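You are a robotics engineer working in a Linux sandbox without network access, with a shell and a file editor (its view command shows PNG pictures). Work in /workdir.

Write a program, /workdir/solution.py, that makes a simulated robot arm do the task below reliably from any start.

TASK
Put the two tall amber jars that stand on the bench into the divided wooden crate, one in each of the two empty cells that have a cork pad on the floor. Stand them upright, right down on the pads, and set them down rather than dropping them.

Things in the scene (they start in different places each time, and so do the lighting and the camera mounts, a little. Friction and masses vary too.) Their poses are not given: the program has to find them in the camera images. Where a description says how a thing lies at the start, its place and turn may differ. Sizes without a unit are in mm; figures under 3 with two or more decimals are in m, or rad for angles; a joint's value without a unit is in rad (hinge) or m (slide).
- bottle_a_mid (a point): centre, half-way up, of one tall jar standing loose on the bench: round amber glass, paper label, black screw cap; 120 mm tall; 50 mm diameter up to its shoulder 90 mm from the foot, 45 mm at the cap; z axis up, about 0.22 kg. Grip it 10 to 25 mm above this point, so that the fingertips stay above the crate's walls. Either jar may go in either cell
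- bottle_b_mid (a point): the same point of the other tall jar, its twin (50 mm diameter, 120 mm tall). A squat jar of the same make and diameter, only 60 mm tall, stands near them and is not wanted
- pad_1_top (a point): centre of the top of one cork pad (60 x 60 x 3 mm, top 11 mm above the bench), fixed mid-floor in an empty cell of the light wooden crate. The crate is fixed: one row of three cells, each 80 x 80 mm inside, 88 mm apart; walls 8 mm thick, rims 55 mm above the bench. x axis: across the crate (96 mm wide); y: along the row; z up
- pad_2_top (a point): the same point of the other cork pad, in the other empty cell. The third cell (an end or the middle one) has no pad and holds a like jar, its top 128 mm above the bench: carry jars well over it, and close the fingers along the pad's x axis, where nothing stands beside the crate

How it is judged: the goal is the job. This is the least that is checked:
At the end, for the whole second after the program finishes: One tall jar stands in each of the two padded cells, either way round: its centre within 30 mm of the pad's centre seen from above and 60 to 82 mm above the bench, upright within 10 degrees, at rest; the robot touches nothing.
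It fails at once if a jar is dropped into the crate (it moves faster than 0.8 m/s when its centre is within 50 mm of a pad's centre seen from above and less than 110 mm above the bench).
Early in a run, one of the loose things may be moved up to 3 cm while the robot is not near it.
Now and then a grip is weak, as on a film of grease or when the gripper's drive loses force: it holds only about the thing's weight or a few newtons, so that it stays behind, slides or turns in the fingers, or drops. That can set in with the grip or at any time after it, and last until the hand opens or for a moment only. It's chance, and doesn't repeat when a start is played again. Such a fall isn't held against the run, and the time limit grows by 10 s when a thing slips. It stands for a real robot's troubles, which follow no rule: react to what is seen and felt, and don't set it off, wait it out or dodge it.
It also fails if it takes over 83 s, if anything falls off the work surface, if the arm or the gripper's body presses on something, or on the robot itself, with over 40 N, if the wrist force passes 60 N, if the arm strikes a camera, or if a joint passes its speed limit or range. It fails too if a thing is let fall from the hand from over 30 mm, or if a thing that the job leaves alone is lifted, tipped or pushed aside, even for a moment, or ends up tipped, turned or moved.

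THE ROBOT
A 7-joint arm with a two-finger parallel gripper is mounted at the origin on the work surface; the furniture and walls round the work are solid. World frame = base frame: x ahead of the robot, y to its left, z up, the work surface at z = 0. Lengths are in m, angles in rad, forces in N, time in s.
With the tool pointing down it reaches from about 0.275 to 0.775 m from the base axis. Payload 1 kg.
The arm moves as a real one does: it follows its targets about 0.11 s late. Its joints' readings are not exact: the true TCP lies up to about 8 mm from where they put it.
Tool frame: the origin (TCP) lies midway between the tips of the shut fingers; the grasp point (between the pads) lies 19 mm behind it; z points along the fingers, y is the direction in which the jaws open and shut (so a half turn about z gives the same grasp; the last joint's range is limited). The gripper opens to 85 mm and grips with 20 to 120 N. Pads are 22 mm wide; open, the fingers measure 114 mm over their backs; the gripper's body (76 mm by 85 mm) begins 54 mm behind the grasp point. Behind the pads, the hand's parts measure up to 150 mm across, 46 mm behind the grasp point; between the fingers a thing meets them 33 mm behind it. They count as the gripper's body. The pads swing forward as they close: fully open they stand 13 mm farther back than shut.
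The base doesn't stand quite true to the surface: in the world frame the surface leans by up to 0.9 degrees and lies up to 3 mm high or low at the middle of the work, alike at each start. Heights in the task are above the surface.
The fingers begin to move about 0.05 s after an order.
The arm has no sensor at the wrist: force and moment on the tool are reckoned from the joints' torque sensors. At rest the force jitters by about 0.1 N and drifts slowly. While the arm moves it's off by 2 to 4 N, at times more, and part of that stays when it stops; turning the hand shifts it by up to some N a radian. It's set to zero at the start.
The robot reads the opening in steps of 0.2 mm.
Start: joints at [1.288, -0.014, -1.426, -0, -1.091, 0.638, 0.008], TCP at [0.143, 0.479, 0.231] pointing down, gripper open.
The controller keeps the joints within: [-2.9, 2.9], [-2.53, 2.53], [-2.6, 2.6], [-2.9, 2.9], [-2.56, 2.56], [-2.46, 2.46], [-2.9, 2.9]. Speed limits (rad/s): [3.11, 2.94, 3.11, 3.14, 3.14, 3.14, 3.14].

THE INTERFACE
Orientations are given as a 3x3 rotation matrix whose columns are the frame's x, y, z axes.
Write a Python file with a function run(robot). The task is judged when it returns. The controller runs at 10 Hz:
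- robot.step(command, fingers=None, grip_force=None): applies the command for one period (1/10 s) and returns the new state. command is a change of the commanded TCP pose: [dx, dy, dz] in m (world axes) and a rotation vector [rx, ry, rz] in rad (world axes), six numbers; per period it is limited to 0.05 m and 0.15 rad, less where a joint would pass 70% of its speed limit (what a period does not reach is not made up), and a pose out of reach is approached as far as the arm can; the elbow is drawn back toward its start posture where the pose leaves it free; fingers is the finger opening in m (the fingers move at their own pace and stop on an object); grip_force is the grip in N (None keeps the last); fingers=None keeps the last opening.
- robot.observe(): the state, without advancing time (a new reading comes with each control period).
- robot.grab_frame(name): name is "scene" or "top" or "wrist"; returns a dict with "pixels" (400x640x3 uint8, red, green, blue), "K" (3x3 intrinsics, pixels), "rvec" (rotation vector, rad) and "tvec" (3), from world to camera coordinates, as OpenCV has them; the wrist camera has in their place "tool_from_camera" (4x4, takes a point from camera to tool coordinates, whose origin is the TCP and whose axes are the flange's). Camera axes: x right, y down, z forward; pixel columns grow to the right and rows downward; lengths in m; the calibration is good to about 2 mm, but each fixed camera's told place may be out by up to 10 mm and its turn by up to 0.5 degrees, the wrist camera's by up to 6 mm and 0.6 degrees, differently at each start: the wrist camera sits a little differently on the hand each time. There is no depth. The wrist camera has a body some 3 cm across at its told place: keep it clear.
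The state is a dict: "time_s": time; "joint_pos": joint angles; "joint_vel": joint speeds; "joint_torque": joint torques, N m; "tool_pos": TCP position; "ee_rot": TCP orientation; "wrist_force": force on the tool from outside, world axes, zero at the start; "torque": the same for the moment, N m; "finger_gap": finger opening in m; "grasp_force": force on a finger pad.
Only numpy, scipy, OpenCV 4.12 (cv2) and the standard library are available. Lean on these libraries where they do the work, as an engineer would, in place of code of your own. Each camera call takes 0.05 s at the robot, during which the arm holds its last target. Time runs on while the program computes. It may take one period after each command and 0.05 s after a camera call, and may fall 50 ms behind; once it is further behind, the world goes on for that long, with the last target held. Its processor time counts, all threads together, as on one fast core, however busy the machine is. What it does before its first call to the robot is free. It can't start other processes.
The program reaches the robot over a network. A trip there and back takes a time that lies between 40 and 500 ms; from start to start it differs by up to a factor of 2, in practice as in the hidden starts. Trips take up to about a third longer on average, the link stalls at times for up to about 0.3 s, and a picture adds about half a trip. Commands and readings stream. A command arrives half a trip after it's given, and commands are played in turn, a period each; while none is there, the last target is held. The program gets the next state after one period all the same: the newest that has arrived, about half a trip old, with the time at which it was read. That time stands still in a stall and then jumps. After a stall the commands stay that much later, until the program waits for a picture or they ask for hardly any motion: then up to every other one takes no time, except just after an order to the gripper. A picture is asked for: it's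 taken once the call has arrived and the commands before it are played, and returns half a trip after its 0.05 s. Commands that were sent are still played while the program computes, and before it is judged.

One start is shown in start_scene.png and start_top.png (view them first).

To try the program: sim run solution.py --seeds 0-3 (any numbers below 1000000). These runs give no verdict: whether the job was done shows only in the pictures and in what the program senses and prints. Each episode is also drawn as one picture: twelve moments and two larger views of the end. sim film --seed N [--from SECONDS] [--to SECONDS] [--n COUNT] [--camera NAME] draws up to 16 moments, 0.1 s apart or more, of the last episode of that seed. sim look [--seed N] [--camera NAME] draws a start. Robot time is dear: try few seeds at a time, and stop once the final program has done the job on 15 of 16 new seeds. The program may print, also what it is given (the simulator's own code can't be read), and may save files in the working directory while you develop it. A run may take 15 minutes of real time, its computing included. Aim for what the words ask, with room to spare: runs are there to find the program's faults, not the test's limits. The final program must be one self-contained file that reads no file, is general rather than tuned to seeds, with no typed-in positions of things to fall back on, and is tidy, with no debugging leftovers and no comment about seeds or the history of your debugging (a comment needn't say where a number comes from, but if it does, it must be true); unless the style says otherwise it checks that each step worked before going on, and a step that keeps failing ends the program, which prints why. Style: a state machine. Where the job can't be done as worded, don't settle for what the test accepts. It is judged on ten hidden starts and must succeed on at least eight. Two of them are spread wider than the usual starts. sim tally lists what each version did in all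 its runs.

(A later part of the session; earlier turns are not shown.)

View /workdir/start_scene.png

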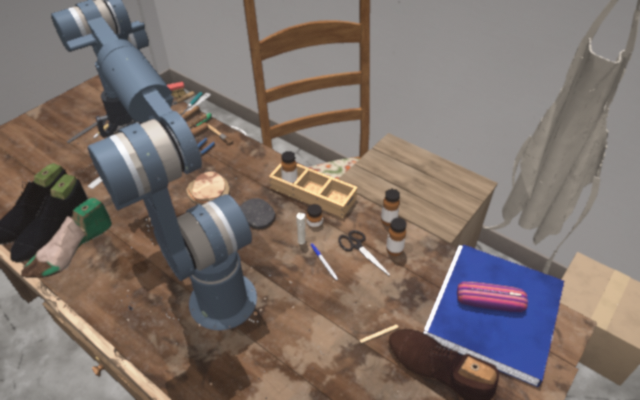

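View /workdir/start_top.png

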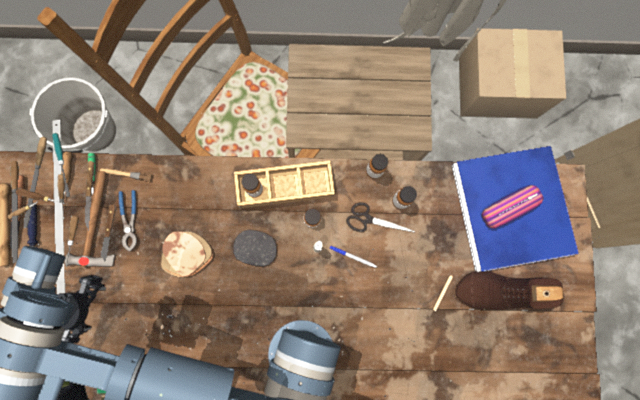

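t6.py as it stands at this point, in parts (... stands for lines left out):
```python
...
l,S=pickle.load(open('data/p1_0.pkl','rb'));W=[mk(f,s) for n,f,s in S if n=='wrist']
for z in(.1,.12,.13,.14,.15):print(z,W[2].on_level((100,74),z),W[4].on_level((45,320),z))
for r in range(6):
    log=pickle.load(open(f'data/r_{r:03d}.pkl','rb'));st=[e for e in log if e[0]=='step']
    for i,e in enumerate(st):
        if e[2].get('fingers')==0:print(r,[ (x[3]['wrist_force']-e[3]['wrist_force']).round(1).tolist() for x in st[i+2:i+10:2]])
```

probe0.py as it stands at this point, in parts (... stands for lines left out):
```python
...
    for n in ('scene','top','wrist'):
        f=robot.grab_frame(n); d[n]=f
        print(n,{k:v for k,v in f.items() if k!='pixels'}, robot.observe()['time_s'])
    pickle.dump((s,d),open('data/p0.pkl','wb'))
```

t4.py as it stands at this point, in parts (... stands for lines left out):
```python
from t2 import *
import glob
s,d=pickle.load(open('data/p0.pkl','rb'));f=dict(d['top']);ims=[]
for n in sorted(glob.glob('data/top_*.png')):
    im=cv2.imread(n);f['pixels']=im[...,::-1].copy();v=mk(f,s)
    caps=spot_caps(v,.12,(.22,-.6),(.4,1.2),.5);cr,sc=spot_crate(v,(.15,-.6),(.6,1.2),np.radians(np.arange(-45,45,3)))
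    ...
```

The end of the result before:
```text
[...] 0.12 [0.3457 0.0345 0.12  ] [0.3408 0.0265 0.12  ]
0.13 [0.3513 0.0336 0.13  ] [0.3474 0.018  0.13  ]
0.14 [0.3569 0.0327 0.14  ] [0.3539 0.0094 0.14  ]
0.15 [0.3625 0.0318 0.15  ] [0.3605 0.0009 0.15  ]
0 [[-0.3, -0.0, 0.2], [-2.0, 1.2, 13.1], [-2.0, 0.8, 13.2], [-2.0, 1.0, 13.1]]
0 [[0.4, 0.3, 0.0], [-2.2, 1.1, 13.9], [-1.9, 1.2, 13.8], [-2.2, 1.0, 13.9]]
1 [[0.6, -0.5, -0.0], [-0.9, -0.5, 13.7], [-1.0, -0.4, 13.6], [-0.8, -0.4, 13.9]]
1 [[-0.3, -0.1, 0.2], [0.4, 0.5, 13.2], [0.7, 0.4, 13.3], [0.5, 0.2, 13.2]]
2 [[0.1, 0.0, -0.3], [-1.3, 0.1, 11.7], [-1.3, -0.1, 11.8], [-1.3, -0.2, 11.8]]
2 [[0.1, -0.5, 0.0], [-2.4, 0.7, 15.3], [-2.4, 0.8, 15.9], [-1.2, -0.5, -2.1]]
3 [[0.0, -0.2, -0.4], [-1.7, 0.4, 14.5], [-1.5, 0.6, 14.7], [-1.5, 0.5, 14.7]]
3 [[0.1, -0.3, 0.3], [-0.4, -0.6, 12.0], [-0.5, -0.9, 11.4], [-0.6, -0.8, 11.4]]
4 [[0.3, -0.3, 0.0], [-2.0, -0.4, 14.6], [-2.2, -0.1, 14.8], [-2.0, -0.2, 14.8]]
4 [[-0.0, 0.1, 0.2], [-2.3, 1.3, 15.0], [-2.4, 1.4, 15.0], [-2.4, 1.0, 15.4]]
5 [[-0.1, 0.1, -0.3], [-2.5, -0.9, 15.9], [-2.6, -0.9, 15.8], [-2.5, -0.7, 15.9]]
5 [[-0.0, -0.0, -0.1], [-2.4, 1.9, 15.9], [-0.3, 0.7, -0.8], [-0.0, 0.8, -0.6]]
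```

```bash
cd /workdir; cat > solution.py <<'E'
"""Stand the two tall amber jars on the cork pads in the divided crate.

The top camera says roughly where things are; the wrist camera, whose mount is
calibrated on the finger pads, measures them from close by. Job is the state
machine. Without trouble it runs

    survey -> inspect -> (sight -> grasp -> lift -> carry -> place -> inspect) x 2

A jar that sits badly in the fingers is stood on the bench (set_aside) and
gripped afresh; one that has left them (lost) is looked for again, standing or
fallen. Lengths are in m, angles in rad, forces in N.
"""
from collections import Counter, namedtuple
from dataclasses import dataclass

import cv2
import numpy as np
from scipy.ndimage import gaussian_filter1d, map_coordinates
from scipy.optimize import least_squares
from scipy.spatial.transform import Rotation

cv2.setNumThreads(1)

# The jars, with heights from the foot, and the crate.
JAR_R, JAR_H, SQUAT_H = 0.025, 0.120, 0.060
CAP_R, CAP_FROM = 0.0219, 0.104          # as the cap shows in the pictures
LABEL_FROM, LABEL_TO = 0.021, 0.071
# Edges of the amber glass: height, radius, and the side on which the glass lies.
BANDS = ((LABEL_FROM, JAR_R, -1), (LABEL_TO, JAR_R, 1), (CAP_FROM, CAP_R, -1))
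CELL, PITCH, WALL, RIM_Z, PAD_Z = 0.080, 0.088, 0.008, 0.055, 0.011

# The hand, in the tool frame.
OPEN, GRIP_FORCE = 0.085, 20.0
GRASP_POINT = np.array([0.0, 0.0, -0.019])
HAND_SPHERES = np.array(
    [[0, side * y, z, r] for side in (-1, 1)
     for y, z, r in ((0.049, -0.022, 0.012), (0.050, -0.042, 0.014), (0.055, -0.067, 0.021))]
    + [[0, 0, -0.110, 0.048], [0, 0, -0.170, 0.048], [0, 0, -0.240, 0.060],
       [0.066, 0.014, -0.142, 0.025]])

# The way of working.
GRIP_AT, FALLEN_GRIP_AT = 0.083, 0.075   # grasp point's distance from the jar's foot
FALLEN_TILT = np.radians(35)             # the hand's lean when it takes a fallen jar
SIGHT_Z, TRAVEL_Z = 0.19, 0.25           # TCP heights with an empty hand
CARRY_Z = 0.17                           # height of a carried jar's foot
MAX_SLIDE = 0.055                        # any farther and the cap has left the pads
MAX_TWIST = 2.4                          # of the hand against the arm's bearing
REACH = (0.275, 0.775)
AHEAD = ((0.15, -0.70), (0.63, 1.40))    # corner and extent of the area searched
UP = np.array([0.0, 0.0, 1.0])


class Failure(Exception):
    """The job can't go on."""


class Blocked(Exception):
    """The hand met something that should not be there."""


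def about_z(angle):
    return Rotation.from_rotvec([0, 0, angle]).as_matrix()


def direction(heading, lean):
    """Unit vectors that lean from the vertical toward a heading."""
    return np.stack(np.broadcast_arrays(np.sin(lean) * np.cos(heading),
                                        np.sin(lean) * np.sin(heading), np.cos(lean)), -1)


def unit(vectors):
    return vectors / np.linalg.norm(vectors, axis=-1, keepdims=True)


def apart(a, b):
    """Distance seen from above."""
    return np.hypot(a[0] - b[0], a[1] - b[1])


def in_reach(point):
    return REACH[0] < np.hypot(point[0], point[1]) < REACH[1]


# ---------------------------------------------------------------- pictures

class View:
    """A picture and its camera's pose (rot, pos) in the world or the tool frame."""

    def __init__(self, pixels, intrinsics, rot, pos):
        self.intrinsics, self.rot, self.pos = intrinsics, rot, pos
        red, green, blue = cv2.split(cv2.GaussianBlur(pixels.astype(np.float32), (0, 0), 0.7))
        self.grey = (red + green + blue) / 3
        self.tint = red - blue
        self.warmth = self.tint / (red + blue + 20)

    def project(self, points):
        p = (points - self.pos) @ self.rot @ self.intrinsics.T
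        return p[..., :2] / p[..., 2:]

    def plan(self, image, z, area, step):
        """The image drawn on the level z over area; columns go along x, rows along y."""
        corner, extent = area
        grid = np.array([[step, 0, corner[0]], [0, step, corner[1]], [0, 0, z]])
        grid[:, 2] -= self.pos
        return cv2.warpPerspective(
            image, self.intrinsics @ self.rot.T @ grid, tuple(int(e / step) for e in extent),
            flags=cv2.INTER_LINEAR | cv2.WARP_INVERSE_MAP, borderMode=cv2.BORDER_REPLICATE)


def around(point, half):
    return (point[0] - half, point[1] - half), (2 * half, 2 * half)


def sample(image, pixels):
    return map_coordinates(image, [pixels[..., 1], pixels[..., 0]], order=1, mode="nearest")


def disc(radius):
    kernel = cv2.getStructuringElement(cv2.MORPH_ELLIPSE, (2 * int(radius) + 1,) * 2)
    return kernel / kernel.sum()


def peaks(score, least, spacing, z, area, step):
    """The separate maxima of a plan, best first, as (point, score)."""
    found = []
    while True:
        _, peak, _, at = cv2.minMaxLoc(score)
        if peak < least:
            return found
        found.append((np.r_[np.add(area[0], np.multiply(at, step)), z], peak))
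        cv2.circle(score, at, int(spacing / step), 0, -1)


def segments(lines, spacing):
    """Turn (from, to, rising direction) lines into points, rises and tangents."""
    parts = []
    for a, b, rise in lines:
        run_ = np.subtract(b, a)
        points = np.linspace(a, b, max(2, int(np.linalg.norm(run_) / spacing)))
        parts.append(np.broadcast_arrays(points, rise, unit(run_)))
    return np.concatenate(parts, axis=1)


def fit_edges(view, image, outline, start, reaches, least_slope, prior=np.inf):
    """Fit a model to an image's edges, searching ever fewer pixels (reaches) for them.

    outline(params) gives points on the model's edges, the directions in which
    the image rises there, and the edges' tangents. prior is the change of each
    parameter that costs as much as one missed pixel. Returns the parameters
    and the share of the outline that found its edge.
    """
    params = start = np.array(start, float)
    for reach in reaches:
        points, rises, tangents = outline(params)
        pixels = view.project(points)
        normal = unit(view.project(points + 1e-4 * tangents) - pixels)[:, ::-1] * [1, -1]
        rising = view.project(points + 1e-4 * rises) - pixels
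        normal *= np.sign((normal * rising).sum(1))[:, None]
        offsets = np.arange(-reach - 2, reach + 2.01, 0.25)
        profile = sample(image, pixels[:, None] + offsets[:, None] * normal[:, None])
        slope = 4 * gaussian_filter1d(profile, 2.5, axis=1, order=1, mode="nearest")[:, 8:-8]
        offsets = offsets[8:-8]
        best = (slope * (1 - 0.4 * (offsets / reach) ** 2)).argmax(1)
        seen = ((pixels > 3) & (pixels < np.array(image.shape[::-1]) - 4)).all(1)
        found = seen & (slope[np.arange(len(best)), best] > least_slope)
        if found.sum() < 12:
            return params, 0.0
        edge = pixels + offsets[best, None] * normal

        def misses(p):
            return ((view.project(outline(p)[0]) - edge) * normal).sum(1)[found]

        params = least_squares(lambda p: np.r_[misses(p), (p - start) / prior], params,
                               loss="cauchy", f_scale=max(0.7, reach / 5), x_scale="jac",
                               max_nfev=12).x
    return params, (np.abs(misses(params)) < 1.3).sum() / max(seen.sum(), 0.6 * len(seen))


def fit_pads(view, gap):
    """How far the open pads seem to lie from their true place, in the tool frame."""
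    tip, near, far = -0.013, 0.0105, -0.011
    lines = []
    for side in (-1, 1):
        face, back = side * gap / 2, side * (gap / 2 + 0.002)
        lines += [([far + 0.003, face, tip], [near - 0.003, face, tip], UP),
                  ([far, face, tip - 0.004], [far, face, tip - 0.022], [-1, 0, 0]),
                  ([near, back, tip - 0.003], [near, back, tip - 0.030], [0, side, 0])]
    points, rises, tangents = segments(lines, 0.001)
    starts = 0.004 * np.array([[0, 0, 0], [1, 0, 0], [-1, 0, 0], [0, 1, 0], [0, -1, 0]])
    return max((fit_edges(view, view.grey, lambda p: (points + p, rises, tangents), start,
                          (14, 7, 3), 2.0) for start in starts), key=lambda fit: fit[1])


def spot_caps(view, z, area, least, step=0.0025):
    """Dark, evenly grey discs on the level z with warmer colours all round."""
    warmth, grey = (view.plan(image, z, area, step) for image in (view.warmth, view.grey))
    radius = CAP_R / step
    core = disc(0.8 * radius)
    inside = cv2.filter2D(warmth, -1, core)
    spread = np.sqrt(np.abs(cv2.filter2D(warmth ** 2, -1, core) - inside ** 2))
    shifts = direction(np.linspace(0, 2 * np.pi, 24, endpoint=False), np.pi / 2)[:, :2]
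    score = sum(np.clip((np.roll(warmth, shift, (0, 1)) - inside) / 0.07, 0, 1)
                for shift in np.round(1.28 * radius * shifts).astype(int)) / len(shifts)
    score -= 6 * np.maximum(spread - 0.015, 0)
    score *= (inside > -0.1) & (inside < 0.25) & (cv2.filter2D(grey, -1, core) < 185)
    return peaks(cv2.GaussianBlur(score, (0, 0), 0.8), least, 1.7 * CAP_R, z, area, step)


def fit_cap(view, guess):
    """The centre of an upright cap's top; its apparent size gives the height."""
    out = direction(np.linspace(0, 2 * np.pi, 72, endpoint=False), np.pi / 2)
    side_in_view = out @ (view.pos - guess) > CAP_R
    ring, tangents = CAP_R * out - np.outer(side_in_view * (JAR_H - CAP_FROM), UP), np.cross(UP, out)
    return fit_edges(view, view.tint, lambda p: (p + ring, out, tangents), guess, (10, 5, 3), 1.5)


def measure_caps(view, area):
    """The tops of the standing jars, tall or squat, that a wrist picture shows clearly."""
    fits = [fit_cap(view, guess) for z in (JAR_H, SQUAT_H)
            for guess, _ in spot_caps(view, z, area, 0.6)[:4]]
    caps = []
    for cap, quality in sorted(fits, key=lambda fit: -fit[1]):
        if (quality > 0.78 and SQUAT_H - 0.022 < cap[2] < JAR_H + 0.03
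                and all(apart(cap, other) > JAR_R for other in caps)):
            caps.append(cap)
    return caps


def spot_posts(view, area, step=0.0025):
    """Small white blobs in the top picture: things that may stand on end."""
    white = (view.grey > 0.85 * np.percentile(view.grey, 99)) & (np.abs(view.warmth) < 0.1)
    white = view.plan(white.astype(np.float32), JAR_H, area, step)
    score = cv2.filter2D(white, -1, disc(0.008 / step)) - 2 * cv2.filter2D(white, -1, disc(0.03 / step))
    return [point for point, _ in peaks(score, 0.45, 0.03, JAR_H, area, step)]


def spot_crate(view, area, yaws, step):
    """The crate's pose (x, y, rim height, yaw), by its rim being lighter than what is beside it."""
    plan = view.plan(np.log(view.grey + 10), RIM_Z, area, step)
    half = int(0.16 / step)
    y, x = np.mgrid[-half:half + 1, -half:half + 1] * step
    matches = []
    for yaw in yaws:
        across = np.abs(x * np.cos(yaw) + y * np.sin(yaw))
        along = np.abs(y * np.cos(yaw) - x * np.sin(yaw))
        outside = np.maximum(across, along - PITCH) - CELL / 2 - WALL
        off_cell = np.maximum(across, np.minimum(along, np.abs(along - PITCH))) - CELL / 2
        rim = (outside < 0) & (off_cell > 0)
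        beside = ((outside > 0) & (outside < WALL)) | ((off_cell < 0) & (off_cell > -WALL / 2))
        _, peak, _, at = cv2.minMaxLoc(cv2.filter2D(plan, -1, rim / rim.sum() - beside / beside.sum()))
        matches.append((peak, np.r_[np.add(area[0], np.multiply(at, step)), RIM_Z, yaw]))
    return max(matches, key=lambda match: match[0])[1]


def crate_outline(pose, spacing=0.005):
    """The inner and outer edges of the rim of a crate at pose."""
    inner, wide, long = CELL / 2, CELL / 2 + WALL, PITCH + CELL / 2 + WALL
    lines = []
    for s in (-1, 1):
        lines += [([s * wide, WALL - long, 0], [s * wide, long - WALL, 0], [-s, 0, 0]),
                  ([-inner, s * long, 0], [inner, s * long, 0], [0, -s, 0])]
        for y in (-PITCH, 0, PITCH):
            lines += [([s * inner, y - inner + WALL, 0], [s * inner, y + inner - WALL, 0], [s, 0, 0]),
                      ([WALL - inner, y + s * inner, 0], [inner - WALL, y + s * inner, 0], [0, s, 0])]
    points, rises, tangents = segments(lines, spacing) @ about_z(pose[3]).T
    return points + pose[:3], rises, tangents


def facing(view, feet, axes):
    """Directions square to the jars' axes: toward the camera, and sideways."""
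    side = unit(np.cross(axes, view.pos - feet))
    return np.cross(side, axes), side


def band_score(view, feet, axes):
    """How well a jar's bands (amber, label, amber, cap) show for each pose, at most 1."""
    front, side = facing(view, feet, axes)
    angles = np.linspace(-0.8, 0.8, 5)[:, None, None]
    out = np.cos(angles) * front + np.sin(angles) * side

    def ring(image, height, radius):
        return sample(image, view.project(feet + height * axes + radius * out))

    steps = [ring(view.warmth, h + 0.006 * glass, r) - ring(view.warmth, h - 0.006 * glass, r)
             for h, r, glass in BANDS]
    label = (LABEL_FROM + LABEL_TO) / 2
    steps.append(ring(view.warmth, LABEL_TO + 0.012, JAR_R) - ring(view.warmth, label, JAR_R))
    steps.append((ring(view.grey, label, JAR_R) - ring(view.grey, CAP_FROM + 0.007, CAP_R)) / 400)
    return np.clip(np.array(steps) / 0.2, -1, 1).mean((0, 1))


def jar_outline(view, foot, axis):
    """The edges of a jar seen from the side: its bands and its label's flanks."""
    front, side = facing(view, foot, axis)
    angles = np.linspace(-1.05, 1.05, 21)[:, None]
    out = np.cos(angles) * front + np.sin(angles) * side
    parts = [np.broadcast_arrays(foot + h * axis + r * out, glass * axis, np.cross(axis, out))
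             for h, r, glass in BANDS]
    sine = min(JAR_R / ((view.pos - foot) @ front), 0.9)
    heights = np.linspace(LABEL_FROM + 0.004, LABEL_TO - 0.012, 10)[:, None]
    for s in (-1, 1):
        flank = sine * front + s * np.sqrt(1 - sine ** 2) * side
        parts.append(np.broadcast_arrays(foot + heights * axis + JAR_R * flank, flank, axis))
    return np.concatenate(parts, axis=1)


def spot_fallen(view, area, step=0.004):
    """The best match for a tall jar that lies or leans: (x, y, z, heading, lean), score."""
    z = 2 * JAR_R
    label = (view.plan(view.warmth, z, area, step) < 0.14) & (view.plan(view.grey, z, area, step) > 85)
    glass = cv2.dilate(view.plan(view.warmth, z, area, step), disc(0.04 / step).astype(bool).astype(np.uint8))
    rows, columns = np.nonzero(cv2.erode(label.astype(np.uint8), np.ones((5, 5))) & (glass > 0.28))
    if not len(rows):
        return None, 0.0
    xy = np.add(area[0], np.c_[columns, rows] * step)
    middles = np.c_[xy, np.full(len(xy), JAR_R)]
    matches = []
    for heading in np.linspace(-np.pi, np.pi, 30, endpoint=False):
        axis = direction(heading, np.pi / 2)
        score = band_score(view, middles - (LABEL_FROM + LABEL_TO) / 2 * axis, axis)
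        centre = middles[score.argmax()] + (JAR_H - LABEL_FROM - LABEL_TO) / 2 * axis
        matches.append((np.r_[centre, heading, np.pi / 2], score.max()))
    return max(matches, key=lambda match: match[1])


def fit_fallen(view, guess):
    def outline(p):
        axis = direction(p[3], p[4])
        return jar_outline(view, p[:3] - JAR_H / 2 * axis, axis)

    return fit_edges(view, view.tint, outline, guess, (8, 5, 3), 1.5, [1, 1, 0.004, 1, 0.03])


class Hold(namedtuple("Hold", "x y height tilt")):
    """A jar in the fingers. Its axis passes the grasp point at an offset (x, y), height
    above its foot; it is upright when the hand's tilt equals this tilt."""

    @property
    def axis(self):
        return direction(0.0, np.pi - self.tilt)

    @property
    def foot(self):
        return GRASP_POINT + [self.x, self.y, 0] - np.expand_dims(self.height, -1) * self.axis


def fit_hold(view, expected, play):
    """The hold that a picture in the tool frame shows, or None; play bounds the offset."""
    heights, tilts = (grid.ravel() for grid in np.meshgrid(
        expected.height + np.arange(-0.012, MAX_SLIDE, 0.002), np.radians(np.arange(-40, 41, 2))))
    tried = expected._replace(height=heights, tilt=tilts)
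    best = band_score(view, tried.foot, tried.axis).argmax()

    def outline(p):
        return jar_outline(view, Hold(*p).foot, Hold(*p).axis)

    params, quality = fit_edges(view, view.tint, outline,
                                expected._replace(height=heights[best], tilt=tilts[best]),
                                (8, 5, 3), 1.5, [play, 0.001, 1, 1])
    return Hold(*params) if quality > 0.5 else None


# ---------------------------------------------------------------- the arm

def hand_rot(yaw, tilt):
    """The hand pointing down with its x axis at yaw, then tilted to point that way."""
    return about_z(yaw) @ np.diag([1.0, -1.0, -1.0]) @ Rotation.from_rotvec([0, tilt, 0]).as_matrix()


def pose_at(point, tool_point, yaw, tilt=0.0):
    """The pose (x, y, z, yaw, tilt) that puts a point of the tool frame at point."""
    return np.r_[point - hand_rot(yaw, tilt) @ tool_point, yaw, tilt]


def backed(pose, distance):
    """The pose drawn back along the fingers."""
    return pose_at(pose[:3], distance * UP, pose[3], pose[4])


def at_height(pose, z):
    return np.r_[pose[:2], z, pose[3:]]


def usable_yaws(yaws, point):
    """Those of the yaws, give or take whole turns, that the last joint allows at point."""
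    bearing = np.arctan2(point[1], point[0])
    twists = (np.asarray(yaws) - bearing + np.pi) % (2 * np.pi) - np.pi
    return bearing + twists[np.abs(twists) < MAX_TWIST]


def clearance(pose, obstacles):
    """The least gap between the open hand and upright cylinders (x, y, top, radius)."""
    centres = (pose[:3] + HAND_SPHERES[:, :3] @ hand_rot(*pose[3:]).T)[:, None]
    beside = np.linalg.norm(centres[..., :2] - obstacles[:, :2], axis=-1) - obstacles[:, 3]
    above = centres[..., 2] - obstacles[:, 2]
    return (np.hypot(np.maximum(beside, 0), np.maximum(above, 0)) - HAND_SPHERES[:, 3:]).min()


class Arm:
    """Streams smooth motions, and keeps the commanded pose (x, y, z, yaw, tilt)."""

    def __init__(self, robot):
        self.robot = robot
        self.state = robot.observe()
        self.adopt_reading()
        self.camera_pos = None  # in the tool frame, once calibrated

    def adopt_reading(self):
        self.rot = rot = self.state["ee_rot"]
        bearing = np.arctan2(self.state["tool_pos"][1], self.state["tool_pos"][0])
        twist = (np.arctan2(rot[0, 1], -rot[1, 1]) - bearing + np.pi) % (2 * np.pi) - np.pi
        self.pose = np.r_[self.state["tool_pos"], bearing + twist, np.arctan2(rot[2, 0], -rot[2, 2])]

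    @property
    def gap(self):
        return self.state["finger_gap"]

    def step(self, pose=None, **hand):
        command = np.zeros(6)
        if pose is not None:
            rot = hand_rot(*pose[3:])
            command = np.r_[pose[:3] - self.pose[:3], Rotation.from_matrix(rot @ self.rot.T).as_rotvec()]
            self.pose, self.rot = pose, rot
        self.state = self.robot.step(command, **hand)

    def move(self, goal, speed=0.35, until=None, guarded=False):
        """Go straight to goal; False if until() came true and stopped the arm on the way."""
        start, force = self.pose, self.state["wrist_force"]
        length, turn = np.linalg.norm((goal - start)[:3]), np.linalg.norm((goal - start)[3:])
        seconds = max(1.5 * length / speed, np.sqrt(6 * length), 1.4 * turn, np.sqrt(turn), 0.1)
        for u in np.linspace(0, 1, int(np.ceil(10 * seconds)) + 1)[1:]:
            before = self.pose
            self.step(start + u * u * (3 - 2 * u) * (goal - start))
            if guarded and np.linalg.norm(self.state["wrist_force"] - force) > 15:
                self.yield_to_contact()
                raise Blocked
            if until and until():
                if u < 0.8:
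                    self.step(self.pose + (self.pose - before) / 2)
                return False
        return True

    def yield_to_contact(self):
        """Bring the commanded position back to where the arm was stopped."""
        self.step(np.r_[self.state["tool_pos"], self.pose[3:]])

    def settle(self):
        """Wait until the readings show the arm at rest at the commanded pose."""
        goal = self.pose
        for _ in range(2):
            for _ in range(15):
                self.step()
                turn = Rotation.from_matrix(self.state["ee_rot"] @ self.rot.T).magnitude()
                if (np.linalg.norm(self.state["tool_pos"] - goal[:3]) < 0.003 and turn < 0.015
                        and np.abs(self.state["joint_vel"]).max() < 0.02):
                    return
            self.adopt_reading()
            self.move(goal, speed=0.1, guarded=True)
        raise Blocked

    def fingers(self, opening):
        """Order an opening and wait until the fingers have got there or stand on something."""
        self.step(fingers=opening, grip_force=GRIP_FORCE)
        for _ in range(20):
            before = self.gap
            self.step()
            if abs(self.gap - opening) < 0.004:
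                return
            if opening < self.gap and self.state["grasp_force"] > GRIP_FORCE / 2 and before - self.gap < 0.001:
                return

    def touch_down(self, travel):
        """Creep down until something bears on the hand; False if nothing does within travel."""
        lowest, force = self.pose[2] - travel, self.state["wrist_force"][2]
        for _ in range(int(travel / 0.0003) + 20):
            if self.state["wrist_force"][2] - force > 5:
                self.yield_to_contact()
                return True
            if self.state["tool_pos"][2] < lowest + 0.0015:
                break
            # Readings come late: bounding the command's lead on them bounds the force.
            z = max(self.pose[2] - 0.0007, self.state["tool_pos"][2] - 0.0045, lowest)
            self.step(at_height(self.pose, min(z, self.pose[2])))
        return False

    def top_view(self):
        frame = self.robot.grab_frame("top")
        rot = cv2.Rodrigues(np.asarray(frame["rvec"], float))[0].T
        return View(frame["pixels"], frame["K"], rot, -rot @ frame["tvec"])

    def hand_view(self):
        """A wrist picture in the tool frame."""
        frame = self.robot.grab_frame("wrist")
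        self.state = self.robot.observe()
        mount = frame["tool_from_camera"]
        return View(frame["pixels"], frame["K"], mount[:3, :3],
                    mount[:3, 3] if self.camera_pos is None else self.camera_pos)

    def wrist_view(self):
        """A wrist picture in the world frame, taken at rest."""
        self.settle()
        view = self.hand_view()
        view.pos = self.state["tool_pos"] + self.state["ee_rot"] @ view.pos
        view.rot = self.state["ee_rot"] @ view.rot
        return view

    def calibrate(self):
        view = self.hand_view()
        shift, quality = fit_pads(view, self.gap)
        if quality > 0.7 and np.abs(shift).max() < 0.012:
            self.camera_pos = view.pos - shift


# ---------------------------------------------------------------- the job

@dataclass(eq=False)
class Jar:
    """A standing jar, or what the top camera took for one."""
    top: np.ndarray
    sure: bool = True

    @property
    def tall(self):
        return self.top[2] > (JAR_H + SQUAT_H) / 2


class Job:
    """Each state is a method that returns the next state, or None when the job is done."""

    MAX_TROUBLES = 3  # of one kind

    def __init__(self, robot):
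        self.arm = Arm(robot)
        self.parked = self.arm.pose
        self.crate = None          # x, y, rim height, yaw
        self.empty = None          # indices of the cells still to fill
        self.jars, self.posts = [], []
        self.dismissed = []        # places where a close look showed no jar
        self.fallen = None         # x, y, z, heading, lean of a jar that isn't standing
        self.stands = []           # places on the bench where a tall jar has stood
        self.grip_pose = None
        self.hold = None           # best knowledge of the jar in the fingers
        self.planned_hold = None
        self.first_seen_hold = None
        self.doubt = 0.0           # how much lower than known the held jar may hang
        self.troubles = Counter()

    def run(self):
        state = self.survey
        while state:
            print(f"{self.arm.state['time_s']:5.1f} s  {state.__name__}")
            try:
                state = state()
            except Blocked:
                self.trouble("the arm was blocked or could not reach its pose")
                state = self.back_off

    def trouble(self, what):
        print(f"         {what}")
        self.troubles[what] += 1
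        if self.troubles[what] > self.MAX_TROUBLES:
            raise Failure(f"{what} ({self.troubles[what]} times)")

    # What is known of the scene.

    def pad(self, cell):
        return self.crate[:3] + about_z(self.crate[3]) @ [0, cell * PITCH, PAD_Z - RIM_Z]

    def in_crate(self, point):
        across, along, _ = np.abs((point - self.crate[:3]) @ about_z(self.crate[3]))
        return across < CELL / 2 + WALL and along < PITCH + CELL / 2 + WALL

    def crate_yaw(self):
        """The hand's yaw at which the fingers close across the crate."""
        yaws = usable_yaws(self.crate[3] + np.array([np.pi, -np.pi]) / 2, self.crate)
        return min(yaws, key=lambda yaw: abs(yaw - self.parked[3]))

    def obstacles(self, but=None):
        rows = [[*jar.top, JAR_R] for jar in self.jars if jar is not but]
        rows += [[*post, 0.03] for post in self.posts
                 if but is None or apart(post, but.top) > 2 * JAR_R]
        rows += [[*point, 0.003] for point in crate_outline(self.crate, 0.012)[0]]
        rows += [[*self.pad(cell) + JAR_H * UP, JAR_R] for cell in (-1, 0, 1) if cell not in self.empty]
        return np.array(rows)

    def note_caps(self, caps):
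        """Correct the list of loose jars by measured caps; returns the jars measured."""
        measured = []
        for cap in caps:
            if not self.in_crate(cap):
                near = [jar for jar in self.jars if jar not in measured and apart(jar.top, cap) < 0.055]
                if near:
                    self.jars.remove(min(near, key=lambda jar: apart(jar.top, cap)))
                measured.append(Jar(cap))
                self.jars.append(measured[-1])
        return measured

    def roomiest(self, poses, obstacles, cost):
        """The cheapest of the poses with room to spare, or else the one with most room."""
        return min(poses, key=lambda pose: (-min(clearance(pose, obstacles), 0.02), cost(pose)))

    def standing_grip(self, jar):
        yaws = usable_yaws(self.crate_yaw() + np.radians(np.arange(0, 360, 15)), jar.top)
        poses = [pose_at(jar.top + (GRIP_AT - JAR_H) * UP, GRASP_POINT, yaw) for yaw in yaws]
        return self.roomiest(poses, self.obstacles(but=jar), lambda pose: abs(pose[3] - self.crate_yaw()))

    # The hand and what it holds.

    def travel(self, goal):
        """Move the empty hand, above everything on the bench."""
        if self.arm.pose[2] < SIGHT_Z - 0.005:
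            self.arm.move(at_height(self.arm.pose, SIGHT_Z))
        self.arm.move(goal)

    def holding(self):
        return self.arm.gap > 1.2 * JAR_R

    def firm(self):
        """The pads are on the jar's full width and press on it."""
        return abs(self.arm.gap - 2 * JAR_R) < 0.003 and self.arm.state["grasp_force"] > 0.4 * GRIP_FORCE

    def check_hold(self):
        """Look at the held jar, and allow for its having slid or turned since it was gripped."""
        planned, first = self.planned_hold, self.first_seen_hold
        seen = first and fit_hold(self.arm.hand_view(), first, 0.0002)
        if seen:
            self.hold = planned._replace(height=planned.height + seen.height - first.height,
                                         tilt=planned.tilt + seen.tilt - first.tilt)
            self.doubt = 0.008
        else:
            self.doubt = 0.015 if planned.tilt and self.firm() else MAX_SLIDE

    def jar_pose(self, foot, yaw):
        """The hand's pose that has the held jar upright with its foot there."""
        return pose_at(foot, self.hold.foot, yaw, self.hold.tilt)

    def raise_jar(self, until=None):
        foot = self.arm.pose[:3] + self.arm.rot @ self.hold.foot
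        rise = CARRY_Z + self.doubt - 0.008 - foot[2]
        return rise < 0.005 or self.arm.move(at_height(self.arm.pose, self.arm.pose[2] + rise), until=until)

    def set_down(self, foot, yaw):
        """Lower the jar till it stands with its foot there, let go and draw back."""
        arm, goal = self.arm, self.jar_pose(foot, yaw)
        arm.move(at_height(goal, min(goal[2] + self.doubt, max(arm.pose[2], goal[2] + 0.003))),
                 speed=0.12, guarded=True)
        arm.settle()
        if self.holding() and not arm.touch_down(arm.pose[2] - goal[2] + 0.010):
            print("         the jar is down, but gave way in the fingers")
        if arm.pose[2] - goal[2] > 0.02 and self.in_crate(foot) and arm.pose[2] - goal[2] > RIM_Z - PAD_Z - 0.008:
            raise Blocked
        arm.fingers(OPEN)
        self.hold = None
        arm.move(backed(arm.pose, 0.075))

    # The states.

    def survey(self):
        """Find the crate and the loose jars in the top picture, with the arm out of the way."""
        again = self.crate is not None
        if again:
            self.travel(np.r_[self.crate[:2], TRAVEL_Z, self.crate_yaw(), 0])
            self.arm.move(self.parked)
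            self.arm.settle()
        view = self.arm.top_view()
        if self.empty is None:
            self.crate = spot_crate(view, AHEAD, np.radians(np.arange(-90, 90, 4)), 0.004)
            if not in_reach(self.crate):
                raise Failure("no crate is seen within reach")
        self.jars = [jar for jar in self.jars if not jar.tall]
        ruled_out = self.dismissed + [jar.top for jar in self.jars]
        self.jars += [Jar(top, score > 0.95) for top, score in spot_caps(view, JAR_H, AHEAD, 0.82)
                      if in_reach(top) and not self.in_crate(top)
                      and all(apart(top, place) > 0.04 for place in ruled_out)]
        self.posts = spot_posts(view, AHEAD)
        if again:
            fallen, score = spot_fallen(view, AHEAD)
            self.fallen = fallen if score > 0.6 and in_reach(fallen) else None
        return self.inspect

    def inspect(self):
        """Measure the crate from above, and see which cells have a jar standing in them."""
        arm = self.arm
        self.travel(np.r_[self.crate[:2], TRAVEL_Z, self.crate_yaw(), 0])
        if arm.camera_pos is None:
            arm.settle()
            arm.calibrate()
        if arm.camera_pos is None:
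            self.trouble("the finger pads are not seen, so the wrist camera is not calibrated")
            return self.survey
        view = arm.wrist_view()
        guess = self.crate
        if self.empty is None:
            guess = spot_crate(view, around(guess, 0.18), guess[3] + np.radians([-4, -2, 0, 2, 4]), 0.002)
        crate, quality = fit_edges(view, view.grey, crate_outline, guess, (6, 4, 2.5), 1.5)
        if quality > 0.55 and abs(crate[2] - RIM_Z) < 0.02:
            self.crate = crate
        elif self.empty is None:
            self.trouble("the crate is not where the top camera showed it")
            return self.survey
        caps = measure_caps(view, around(self.crate, 0.16))
        empty = [cell for cell in (-1, 0, 1)
                 if not any(apart(cap, self.pad(cell)) < 0.022
                            and abs(cap[2] - self.pad(cell)[2] - JAR_H) < 0.02 for cap in caps)]
        if not (len(empty) == 2 if self.empty is None else set(empty) <= set(self.empty)):
            self.trouble("a jar that should stand in the crate is not seen there")
            return self.survey
        self.empty = empty
        if not empty:
            return None
        return self.sight if self.fallen is None else self.sight_fallen

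    def sight(self):
        """Put the camera over the next jar that may be tall, and measure it."""
        tall = [jar for jar in self.jars if jar.tall]
        if not tall:
            self.trouble("no tall jar is found on the bench")
            return self.survey
        wanted = min(tall, key=lambda jar: (not jar.sure, apart(jar.top, self.crate)))
        over = pose_at(wanted.top, self.arm.camera_pos, self.standing_grip(wanted)[3])
        self.travel(at_height(over, SIGHT_Z))
        measured = self.note_caps(measure_caps(self.arm.wrist_view(), around(wanted.top, 0.17)))
        if wanted in self.jars:
            self.jars.remove(wanted)
            self.dismissed += [] if wanted.sure else [wanted.top]
        close = [jar for jar in measured if jar.tall and apart(jar.top, wanted.top) < 0.055]
        if not close:
            return self.sight
        self.grip_pose, self.planned_hold = self.standing_grip(close[0]), Hold(0.0, 0.0, GRIP_AT, 0.0)
        if clearance(self.grip_pose, self.obstacles(but=close[0])[:, :4]) < -0.01:
            raise Failure("there is no room for the fingers round the jar")
        self.jars.remove(close[0])
        self.stands.append(close[0].top - JAR_H * UP)
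        return self.grasp

    def sight_fallen(self):
        """Measure a fallen jar, and plan to take it aslant from the cap's side."""
        guess, self.fallen = self.fallen, None
        over = pose_at(guess[:3], self.arm.camera_pos / 2, self.crate_yaw())
        self.travel(at_height(over, SIGHT_Z))
        view = self.arm.wrist_view()
        guess, score = spot_fallen(view, around(guess, 0.11))
        fallen, quality = fit_fallen(view, guess) if score > 0.5 else (None, 0.0)
        if quality < 0.5:
            self.trouble("the fallen jar is not where the top camera showed it")
            return self.sight
        heading, lean = fallen[3:]
        point = fallen[:3] + (FALLEN_GRIP_AT - JAR_H / 2) * direction(heading, lean) + 0.003 * UP
        poses = [pose_at(point, GRASP_POINT, yaw, side * FALLEN_TILT)
                 for side, turn in ((1, np.pi), (-1, 0)) for yaw in usable_yaws([heading + turn], point)]
        self.posts = [post for post in self.posts if apart(post, fallen) > JAR_H / 2]
        self.jars = [jar for jar in self.jars if jar.sure and apart(jar.top, fallen) > 2 * JAR_R]
        bearing = np.arctan2(point[1], point[0])
        self.grip_pose = self.roomiest(poses, self.obstacles(), lambda pose: abs(pose[3] - bearing))
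        if clearance(self.grip_pose, self.obstacles()) < 0:
            raise Failure("a jar has fallen where the hand can't get at it")
        side = np.sign(self.grip_pose[4])
        self.planned_hold = Hold(0.0, 0.0, FALLEN_GRIP_AT, side * (FALLEN_TILT - lean))
        return self.grasp

    def grasp(self):
        arm, near = self.arm, backed(self.grip_pose, 0.08)
        if self.planned_hold.tilt:
            arm.move(at_height(near, SIGHT_Z))
        arm.move(near)
        arm.move(self.grip_pose, speed=0.13, guarded=True)
        arm.settle()
        arm.fingers(0.0)
        self.hold = self.planned_hold
        self.first_seen_hold = None if self.hold.tilt else fit_hold(arm.hand_view(), self.hold, 0.001)
        if not self.firm():
            self.trouble("the fingers did not get a firm grip")
            return self.lost
        return self.lift

    def lift(self):
        """Lift the jar a little, and see that it has come along."""
        self.arm.move(at_height(self.arm.pose, self.arm.pose[2] + 0.018))
        self.arm.settle()
        self.check_hold()
        moved = np.abs(np.subtract(self.hold, self.planned_hold))
        if self.firm() and moved[2] < 0.005 and moved[3] < 0.1:
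            return self.set_aside if self.planned_hold.tilt else self.carry
        self.trouble("the jar slipped as it was lifted")
        if self.holding() and not self.planned_hold.tilt:
            self.set_down(self.stands[-1], self.arm.pose[3])
        elif self.holding():
            self.arm.move(self.grip_pose)
        return self.lost

    def carry(self):
        """Take the jar over the crate to just above the farthest empty cell."""
        arm, gap, yaw = self.arm, self.arm.gap, self.crate_yaw()
        pad = self.pad(self.next_cell())

        def slipping():
            return abs(arm.gap - gap) > 0.002

        arrived = (self.raise_jar(until=slipping)
                   and arm.move(self.jar_pose(np.r_[pad[:2], CARRY_Z + self.doubt - 0.008], yaw), until=slipping)
                   and arm.move(self.jar_pose(pad + (RIM_Z + self.doubt + 0.012) * UP, yaw),
                                speed=0.2, until=slipping, guarded=True))
        arm.settle()
        self.check_hold()
        if not self.holding():
            self.trouble("the jar slipped out of the fingers")
            return self.lost
        if abs(self.hold.tilt) > 0.25:
            self.trouble("the jar turned in the fingers")
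            return self.set_aside
        if not arrived:
            self.trouble("the jar slid in the fingers")
            return self.carry
        return self.place

    def next_cell(self):
        return max(self.empty, key=lambda cell: apart(self.pad(cell), self.stands[-1]))

    def place(self):
        pad, yaw = self.pad(self.next_cell()), self.crate_yaw()
        self.arm.move(at_height(self.jar_pose(pad, yaw), self.arm.pose[2]))
        self.set_down(pad, yaw)
        return self.inspect

    def set_aside(self):
        """Stand a jar that is held aslant where a jar stood before, to be gripped afresh."""
        obstacles = self.obstacles()
        free = [stand for stand in self.stands
                if all(apart(stand, jar.top) > 2.4 * JAR_R for jar in self.jars)]
        if not free:
            raise Failure("there is no free place to stand the jar")
        stand = free[-1]
        bearing = np.arctan2(stand[1], stand[0])
        poses = [self.jar_pose(stand, yaw) for yaw in bearing + np.radians(np.arange(-120, 121, 15))]
        # The wrist must not lean toward the base, where the arm has no room to fold.
        poses = [pose for pose in poses if in_reach(backed(pose, 0.3))]
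        goal = self.roomiest(poses, obstacles, lambda pose: abs(pose[3] - self.arm.pose[3]))
        self.raise_jar()
        self.arm.move(self.jar_pose(np.r_[stand[:2], CARRY_Z], goal[3]))
        if not self.holding():
            self.trouble("the jar slipped out of the fingers")
            return self.lost
        self.set_down(stand, goal[3])
        self.arm.move(at_height(self.arm.pose, SIGHT_Z))
        self.jars.append(Jar(stand + JAR_H * UP))
        return self.sight

    def lost(self):
        """Open the hand, which bears nothing, and look for the jar again."""
        arm = self.arm
        arm.fingers(OPEN)
        self.hold = None
        stayed = not self.planned_hold.tilt and apart(arm.pose, self.stands[-1]) < JAR_R
        if arm.pose[2] < SIGHT_Z:
            arm.move(backed(arm.pose, 0.075))
        if stayed:
            self.jars.append(Jar(self.stands[-1] + JAR_H * UP))
            return self.sight
        return self.survey

    def back_off(self):
        """Get clear of whatever stopped the arm."""
        self.arm.move(at_height(self.arm.pose, self.arm.pose[2] + 0.06), speed=0.15)
        if self.hold is None:
            return self.survey
        self.check_hold()
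        return self.set_aside if self.holding() else self.lost


def run(robot):
    try:
        Job(robot).run()
    except Failure as reason:
        print(f"Stopped: {reason}.")
    else:
        print("Both tall jars stand in the crate.")
E
cat > t7.py <<'E'
from solution import *
import pickle,time,glob
np.set_printoptions(precision=4,suppress=True)
def mk(f,s,cp=None):
    if 'rvec' in f:
        R=cv2.Rodrigues(f['rvec'])[0];return View(f['pixels'],f['K'],R.T,-R.T@f['tvec'])
    T=f['tool_from_camera'];return View(f['pixels'],f['K'],s['ee_rot']@T[:3,:3],s['tool_pos']+s['ee_rot']@cp)
if __name__=='__main__':
  for r in range(6):
    log=pickle.load(open(f'data/r_{r:03d}.pkl','rb'));F=[e[2:] for e in log if e[0]=='frame']
    t=time.process_time();top=mk(*F[0]);print('run',r,spot_crate(top,AHEAD,np.radians(np.arange(-90,90,4)),.004),time.process_time()-t,[p.round(2)[:2].tolist() for p in spot_posts(top,AHEAD) if in_reach(p)]);t=time.process_time();print(spot_fallen(top,AHEAD),time.process_time()-t)
    f,s=F[1];T=f['tool_from_camera'];off,q=fit_pads(View(f['pixels'],f['K'],T[:3,:3],T[:3,3]),s['finger_gap']);cp=T[:3,3]-off;print(off,q)
    first=None
    for f,s in F[1:]:
        t=time.process_time()
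        if s['finger_gap']<.06:
            v=View(f['pixels'],f['K'],T[:3,:3],cp)
            h=fit_hold(v,first or Hold(0,0,GRIP_AT,0),.0002 if first else .001);first=first or h
            print('   hold',h and np.array(h),round(time.process_time()-t,2))
        else:
            first=None;v=mk(f,s,cp)
            if s['tool_pos'][2]>.15:print('   caps',[c.round(3).tolist() for c in measure_caps(v,around(v.pos,.17))],round(time.process_time()-t,2))
  s,d=pickle.load(open('data/p0.pkl','rb'));f=dict(d['top'])
  for n in sorted(glob.glob('data/top_*.png')):
    f['pixels']=cv2.imread(n)[...,::-1].copy();v=mk(f,s)
    print(n,spot_crate(v,AHEAD,np.radians(np.arange(-90,90,4)),.004),[p.round(2)[:2].tolist() for p in spot_posts(v,AHEAD) if in_reach(p)],[round(q,2) for p,q in spot_caps(v,JAR_H,AHEAD,.82) if in_reach(p)])
E
python3 t7.py
```

```text
run 0 [ 0.482   0.216   0.055  -0.1745] 0.6366212950000001 [[0.33, 0.47], [0.34, 0.05], [0.72, 0.28], [0.31, 0.35], [0.6, -0.35], [0.61, 0.42], [0.19, 0.57], [0.52, -0.4], [0.25, -0.45], [0.37, -0.19], [0.66, -0.35], [0.66, 0.35], [0.19, 0.62]]
(array([ 0.7337,  0.4427,  0.025 , -1.885 ,  1.5708]), np.float32(0.87679136)) 0.3764453969999999
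[-0.0032  0.0003  0.0012] 0.9913793103448276
   caps [[0.479, 0.207, 0.119]] 0.19
   caps [[0.498, -0.061, 0.118], [0.49, -0.226, 0.055]] 0.22
   hold [0.     0.0005 0.0807 0.0088] 0.1
   hold [0.     0.0006 0.0807 0.0086] 0.09
   hold [-0.      0.0004  0.0809  0.0084] 0.09
   hold [-0.001   0.0005  0.0834  0.0011] 0.12
   caps [[0.478, 0.205, 0.117], [0.495, 0.292, 0.121]] 0.18
   caps [[0.44, -0.307, 0.119], [0.49, -0.223, 0.059]] 0.19
   caps [[0.441, -0.306, 0.12]] 0.17
   hold [-0.0002  0.0004  0.081   0.0081] 0.08
   hold [-0.0002  0.0005  0.081   0.0079] 0.1
   hold [-0.0002  0.0003  0.0812  0.0078] 0.09
   hold [-0.0011  0.0004  0.0834  0.0032] 0.13
   caps [[0.465, 0.119, 0.124], [0.479, 0.207, 0.122]] 0.16
run 1 [0.478  0.248  0.055  0.0349] 0.5074421839999994 [[0.63, 0.34], [0.31, 0.46], [0.44, 0.12], [0.23, -0.45], [0.5, -0.4], [0.35, -0.19], [0.17, 0.62]]
(array([ 0.7097,  0.4347,  0.025 , -1.885 ,  1.5708]), np.float32(0.86660147)) 0.2503705749999998
[-0.0036  0.0012  0.0027] 0.9568965517241379
   caps [[0.495, 0.336, 0.12]] 0.12
   caps [[0.511, -0.001, 0.116]] 0.11
   hold [0.     0.0004 0.0804 0.0091] 0.07
   hold [0.     0.0005 0.0804 0.0101] 0.07
   hold [0.0001 0.0005 0.0805 0.008 ] 0.08
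   hold [0.     0.0006 0.0804 0.0089] 0.07
   caps [[0.5, 0.247, 0.122], [0.494, 0.336, 0.12]] 0.12
   caps [[0.461, -0.227, 0.058]] 0.15
   caps [[0.427, -0.395, 0.122]] 0.1
   hold [0.0002 0.0004 0.08   0.0143] 0.08
   hold [-0.001   0.0001  0.0834  0.0082] 0.12
   hold [0.0002 0.0006 0.0801 0.0139] 0.09
   hold [0.0001 0.0006 0.0801 0.0145] 0.09
   caps [[0.503, 0.158, 0.123], [0.5, 0.247, 0.124]] 0.17
run 2 [0.442  0.208  0.055  0.1047] 0.5374434570000002 [[0.32, 0.47], [0.33, 0.03], [0.65, 0.35], [0.31, 0.35], [0.24, 0.51], [0.51, -0.4], [0.24, -0.45], [0.36, -0.18], [0.18, 0.62]]
(array([ 0.7257,  0.4427,  0.025 , -1.885 ,  1.5708]), np.float32(0.8617677)) 0.2988408549999999
[ 0.0031 -0.0007 -0.004 ] 0.9568965517241379
   caps [[0.453, 0.111, 0.119]] 0.2
   caps [[0.527, -0.038, 0.116], [0.516, -0.151, 0.055]] 0.14
   hold [-0.0003  0.0001  0.0812  0.0106] 0.07
   hold [-0.0003  0.0001  0.0812  0.0114] 0.06
   hold [-0.0003  0.0001  0.0814  0.008 ] 0.06
   hold [-0.0004  0.0001  0.0815  0.0084] 0.07
   caps [[0.436, 0.286, 0.12]] 0.19
   caps [[0.456, -0.229, 0.117], [0.515, -0.15, 0.057]] 0.21
   caps [[0.456, -0.228, 0.119], [0.515, -0.149, 0.055]] 0.19
   hold [-0.0004  0.0002  0.0817  0.0121] 0.09
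   hold [-0.0006  0.0002  0.0844  0.0184] 0.09
   hold [-0.0007  0.0001  0.0851  0.0149] 0.1
   hold [-0.001   0.0001  0.0858  0.0133] 0.07
   caps [[0.437, 0.286, 0.123], [0.452, 0.111, 0.12], [0.445, 0.197, 0.122]] 0.14
run 3 [0.482  0.252  0.055  0.2443] 0.4414403010000001 [[0.32, 0.04], [0.33, 0.47], [0.66, 0.35], [0.25, 0.51], [0.37, -0.18], [0.26, -0.45], [0.52, -0.4], [0.18, 0.62]]
(array([ 0.7337,  0.4427,  0.025 , -1.885 ,  1.5708]), np.float32(0.7883297)) 0.24392843599999914
[ 0.0009  0.0026 -0.0024] 0.9827586206896551
   caps [[0.496, 0.156, 0.12]] 0.11
   caps [[0.497, -0.095, 0.057]] 0.13
   caps [[0.491, -0.258, 0.12]] 0.11
   hold [-0.0004  0.0003  0.08    0.0082] 0.07
   hold [-0.0005  0.0003  0.0802  0.0098] 0.07
   hold [-0.0004  0.0003  0.0802  0.0094] 0.06
   hold [-0.0005  0.0003  0.0803  0.0091] 0.06
   caps [[0.461, 0.329, 0.122]] 0.15
   caps [[0.465, -0.396, 0.121]] 0.08
   hold [-0.      0.0003  0.0797  0.0065] 0.07
   hold [-0.0001  0.0002  0.0799  0.0083] 0.05
   hold [-0.0001  0.0003  0.0799  0.0076] 0.06
   hold [-0.0002  0.0003  0.0801  0.0071] 0.06
   caps [[0.496, 0.156, 0.119], [0.461, 0.329, 0.123], [0.48, 0.243, 0.122]] 0.14
run 4 [0.438  0.168  0.055  0.0349] 0.4519338570000002 [[0.32, 0.47], [0.35, -0.07], [0.3, 0.35], [0.24, -0.45], [0.36, -0.18], [0.51, -0.4], [0.6, 0.22], [0.18, 0.62], [0.44, -0.6], [0.54, 0.24]]
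(array([0.7206, 0.4704, 0.025 , 2.3038, 1.5708]), np.float32(0.77105516)) 0.24960743200000124
[ 0.0022 -0.0057 -0.0038] 0.9568965517241379
   caps [[0.441, 0.157, 0.121]] 0.14
   caps [[0.492, -0.058, 0.117]] 0.15
   hold [0.0009 0.0002 0.0808 0.0214] 0.05
   hold [0.0008 0.0003 0.081  0.0219] 0.08
   hold [0.0008 0.0003 0.0811 0.0219] 0.09
   hold [0.0006 0.0003 0.0817 0.0201] 0.13
   caps [[0.44, 0.156, 0.12], [0.44, 0.242, 0.122]] 0.15
   caps [[0.484, -0.245, 0.118], [0.461, -0.326, 0.059]] 0.15
   hold [0.0005 0.0002 0.081  0.0189] 0.06
   hold [0.0004 0.0002 0.0813 0.0203] 0.07
   hold [0.0004 0.0002 0.0812 0.0196] 0.05
   hold [0.     0.0002 0.0824 0.0165] 0.08
   caps [[0.44, 0.157, 0.122], [0.441, 0.066, 0.125]] 0.13
run 5 [0.43   0.268  0.055  0.2443] 0.5083574030000015 [[0.32, 0.0], [0.44, 0.23], [0.59, 0.42], [0.59, -0.34], [0.25, -0.45], [0.36, -0.18], [0.51, -0.39], [0.63, -0.43], [0.68, 0.29], [0.4, 0.24], [0.64, 0.36], [0.18, 0.62]]
(array([ 0.7177,  0.4467,  0.025 , -1.885 ,  1.5708]), np.float32(0.85267097)) 0.36837572299999977
[-0.0015  0.0011 -0.0012] 0.9741379310344828
   caps [] 0.17
   caps [[0.438, 0.006, 0.116]] 0.14
   hold [-0.0002  0.0001  0.0817  0.009 ] 0.07
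   hold [-0.0002  0.0001  0.0819  0.0097] 0.05
   hold [-0.0003  0.      0.082   0.009 ] 0.07
   hold [-0.0003  0.0001  0.082   0.0096] 0.06
   caps [[0.44, 0.254, 0.117], [0.421, 0.341, 0.121]] 0.09
   caps [[0.488, -0.215, 0.119], [0.437, -0.34, 0.059]] 0.11
   hold [0.0001 0.0001 0.0816 0.0096] 0.05
   hold None 0.09
   hold None 0.08
   hold None 0.1
   caps [[0.439, 0.256, 0.121]] 0.19
data/top_10.png [ 0.41    0.196   0.055  -0.1047] [[0.21, 0.7], [0.3, 0.47], [0.68, 0.29], [0.42, 0.16], [0.37, 0.21], [0.57, 0.43], [0.61, -0.4], [0.34, -0.16], [0.24, -0.42], [0.49, -0.37], [0.59, -0.48], [0.57, -0.31], [0.37, 0.17], [0.62, 0.36]] [0.96, 0.95, 0.92, 0.85]
data/top_20.png [ 0.422   0.136   0.055  -0.1047] [[0.2, 0.7], [0.66, 0.24], [0.34, -0.17], [0.3, 0.47], [0.58, 0.23], [0.7, 0.08], [0.19, 0.66], [0.29, 0.32], [0.4, 0.11], [0.68, 0.21], [0.26, 0.64]] [0.96, 0.95, 0.94, 0.86]
data/top_21.png [0.41   0.252  0.055  0.0349] [[0.3, 0.05], [0.31, 0.47], [0.32, -0.17], [0.2, -0.42], [0.17, 0.63], [0.45, -0.38]] [0.97, 0.96, 0.96, 0.91]
data/top_22.png [ 0.442   0.16    0.055  -0.0349] [[0.29, -0.07], [0.3, 0.45], [0.22, 0.49], [0.2, -0.44], [0.45, -0.4], [0.32, -0.18], [0.38, -0.59], [0.66, 0.39]] [0.94, 0.92, 0.9, 0.87]
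data/top_23.png [ 0.426   0.296   0.055  -0.1047] [[0.31, 0.06], [0.42, -0.25], [0.6, 0.23], [0.48, -0.37], [0.22, -0.41], [0.34, -0.16], [0.2, 0.64], [0.62, 0.08], [0.33, 0.48], [0.67, 0.12], [0.64, 0.18], [0.31, 0.65]] [0.91, 0.91, 0.89, 0.82]
data/top_24.png [0.45   0.236  0.055  0.1047] [[0.3, -0.03], [0.32, 0.45], [0.6, 0.2], [0.3, 0.34], [0.67, 0.21], [0.69, 0.18], [0.24, 0.49], [0.63, 0.06], [0.68, 0.1], [0.18, 0.6], [0.34, -0.19], [0.66, 0.16], [0.22, -0.46], [0.41, -0.62], [0.49, -0.41], [0.28, 0.62]] [0.97, 0.96, 0.94, 0.92]
data/top_25.png [0.43   0.152  0.055  0.1047] [[0.33, 0.47], [0.68, 0.28], [0.6, 0.42], [0.56, -0.33], [0.24, 0.7], [0.3, 0.36], [0.48, -0.38], [0.2, 0.63], [0.6, -0.42], [0.25, 0.29], [0.22, -0.42], [0.66, -0.37], [0.64, 0.35], [0.33, -0.2], [0.34, -0.17]] [0.97, 0.97, 0.92, 0.85]
data/top_26.png [0.422  0.264  0.055  0.1745] [[0.62, 0.33], [0.3, 0.46], [0.47, -0.39], [0.22, 0.5], [0.22, -0.44], [0.33, -0.18], [0.66, -0.38], [0.61, -0.35], [0.17, 0.61]] [0.97, 0.94, 0.92, 0.91]
data/top_27.png [ 0.438   0.228   0.055  -0.1745] [[0.31, 0.01], [0.33, 0.47], [0.65, 0.35], [0.34, -0.16], [0.48, -0.38], [0.22, -0.42], [0.2, 0.62], [0.25, 0.7], [0.6, 0.22]] [0.92, 0.92, 0.88, 0.85]
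data/top_28.png [ 0.458   0.244   0.055  -0.0349] [[0.62, 0.36], [0.3, 0.48], [0.42, 0.28], [0.28, 0.36], [0.22, 0.52], [0.49, -0.38], [0.57, -0.32], [0.22, -0.43], [0.34, -0.16], [0.67, -0.35], [0.62, -0.32]] [0.96, 0.96, 0.95, 0.94, 0.82]
data/top_29.png [ 0.426   0.196   0.055  -0.0349] [[0.32, 0.01], [0.61, 0.33], [0.3, 0.45], [0.55, -0.35], [0.2, -0.45], [0.65, -0.38], [0.46, -0.4], [0.32, -0.18], [0.61, -0.37], [0.2, 0.69]] [0.94, 0.92, 0.88, 0.87]
data/top_30.png [ 0.434   0.144   0.055  -0.0349] [[0.24, 0.64], [0.33, 0.45], [0.21, 0.6], [0.34, -0.19], [0.22, -0.44], [0.48, -0.4], [0.31, 0.62]] [0.94, 0.92, 0.92, 0.91, 0.88]
data/top_31.png [ 0.406   0.22    0.055  -0.0349] [[0.32, -0.0], [0.32, 0.47], [0.62, 0.35], [0.24, 0.7], [0.24, 0.51], [0.2, 0.62], [0.34, -0.17], [0.3, 0.35], [0.61, -0.33], [0.66, -0.37], [0.22, -0.43], [0.48, -0.38]] [0.98, 0.96, 0.96, 0.96, 0.83]
data/top_32.png [0.39   0.22   0.055  0.0349] [[0.29, 0.04], [0.3, 0.47], [0.58, 0.22], [0.65, 0.23], [0.33, -0.17], [0.67, 0.2], [0.29, 0.36], [0.66, 0.13], [0.17, 0.63], [0.21, 0.7], [0.22, -0.43], [0.48, -0.38], [0.61, 0.08]] [0.92, 0.91, 0.9, 0.83, 0.82]
data/top_33.png [0.402  0.212  0.055  0.3142] [[0.29, 0.44], [0.31, -0.03], [0.18, 0.64], [0.26, 0.33], [0.56, 0.2], [0.31, -0.2], [0.58, 0.51], [0.2, -0.46], [0.59, 0.05], [0.38, -0.61], [0.46, -0.41], [0.72, 0.12]] [0.94, 0.94, 0.91, 0.88, 0.84]
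data/top_34.png [ 0.414   0.24    0.055  -0.0349] [[0.31, -0.01], [0.31, 0.46], [0.2, 0.7], [0.23, 0.5], [0.5, -0.39], [0.24, -0.45], [0.35, -0.18], [0.42, 0.2]] [0.98, 0.98, 0.97]
data/top_35.png [ 0.458   0.188   0.055  -0.0349] [[0.31, -0.02], [0.31, 0.46], [0.68, 0.26], [0.62, 0.34], [0.21, -0.44], [0.66, -0.38], [0.48, -0.39], [0.56, -0.34], [0.6, -0.43], [0.33, -0.18], [0.17, 0.62]] [0.98, 0.97, 0.93, 0.92, 0.86]
data/top_36.png [ 0.402   0.196   0.055  -0.1745] [[0.3, 0.44], [0.28, -0.03], [0.64, 0.38], [0.28, 0.3], [0.21, -0.46], [0.32, -0.19], [0.47, -0.41], [0.39, -0.61]] [0.98, 0.96, 0.94, 0.91]
data/top_37.png [ 0.41    0.24    0.055  -0.1745] [[0.3, 0.01], [0.31, 0.45], [0.58, 0.21], [0.17, 0.61], [0.2, -0.44], [0.46, -0.4], [0.32, -0.18], [0.65, 0.21], [0.6, 0.06], [0.68, 0.05], [0.64, 0.16], [0.67, 0.18]] [0.94, 0.94, 0.92, 0.9]
data/top_38.png [0.414  0.06   0.055  0.1047] [[0.3, -0.06], [0.3, 0.45], [0.2, -0.46], [0.46, -0.41], [0.57, 0.2], [0.32, -0.19], [0.6, 0.06], [0.38, -0.02], [0.5, 0.23]] [0.97, 0.92, 0.9, 0.87]
data/top_39.png [ 0.414   0.264   0.055  -0.1047] [[0.31, 0.44], [0.31, -0.04], [0.23, 0.48], [0.63, 0.32], [0.58, -0.36], [0.5, -0.41], [0.23, -0.46], [0.42, 0.16], [0.35, -0.19], [0.42, -0.61], [0.64, -0.36], [0.38, 0.22], [0.18, 0.59], [0.68, 0.25], [0.38, 0.27]] [0.93, 0.93, 0.92, 0.91]
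data/top_40.png [ 0.458   0.244   0.055  -0.0349] [[0.24, 0.7], [0.32, -0.01], [0.62, 0.31], [0.2, -0.46], [0.6, -0.38], [0.32, -0.2], [0.65, -0.41], [0.31, 0.44], [0.46, -0.42], [0.18, 0.6], [0.57, 0.38]] [0.97, 0.97, 0.96, 0.95]
data/top_41.png [ 0.434   0.168   0.055  -0.1745] [[0.29, 0.46], [0.45, -0.39], [0.64, 0.4], [0.31, -0.18], [0.2, -0.44], [0.6, 0.34]] [0.98, 0.96, 0.95, 0.95]
data/top_42.png [ 0.45    0.212   0.055  -0.1047] [[0.29, 0.01], [0.31, 0.46], [0.23, 0.51], [0.19, -0.43], [0.24, 0.34], [0.32, -0.17], [0.45, -0.39], [0.18, 0.63], [0.37, -0.59], [0.5, 0.23], [0.57, 0.21]] [0.98, 0.96, 0.96, 0.92]
```

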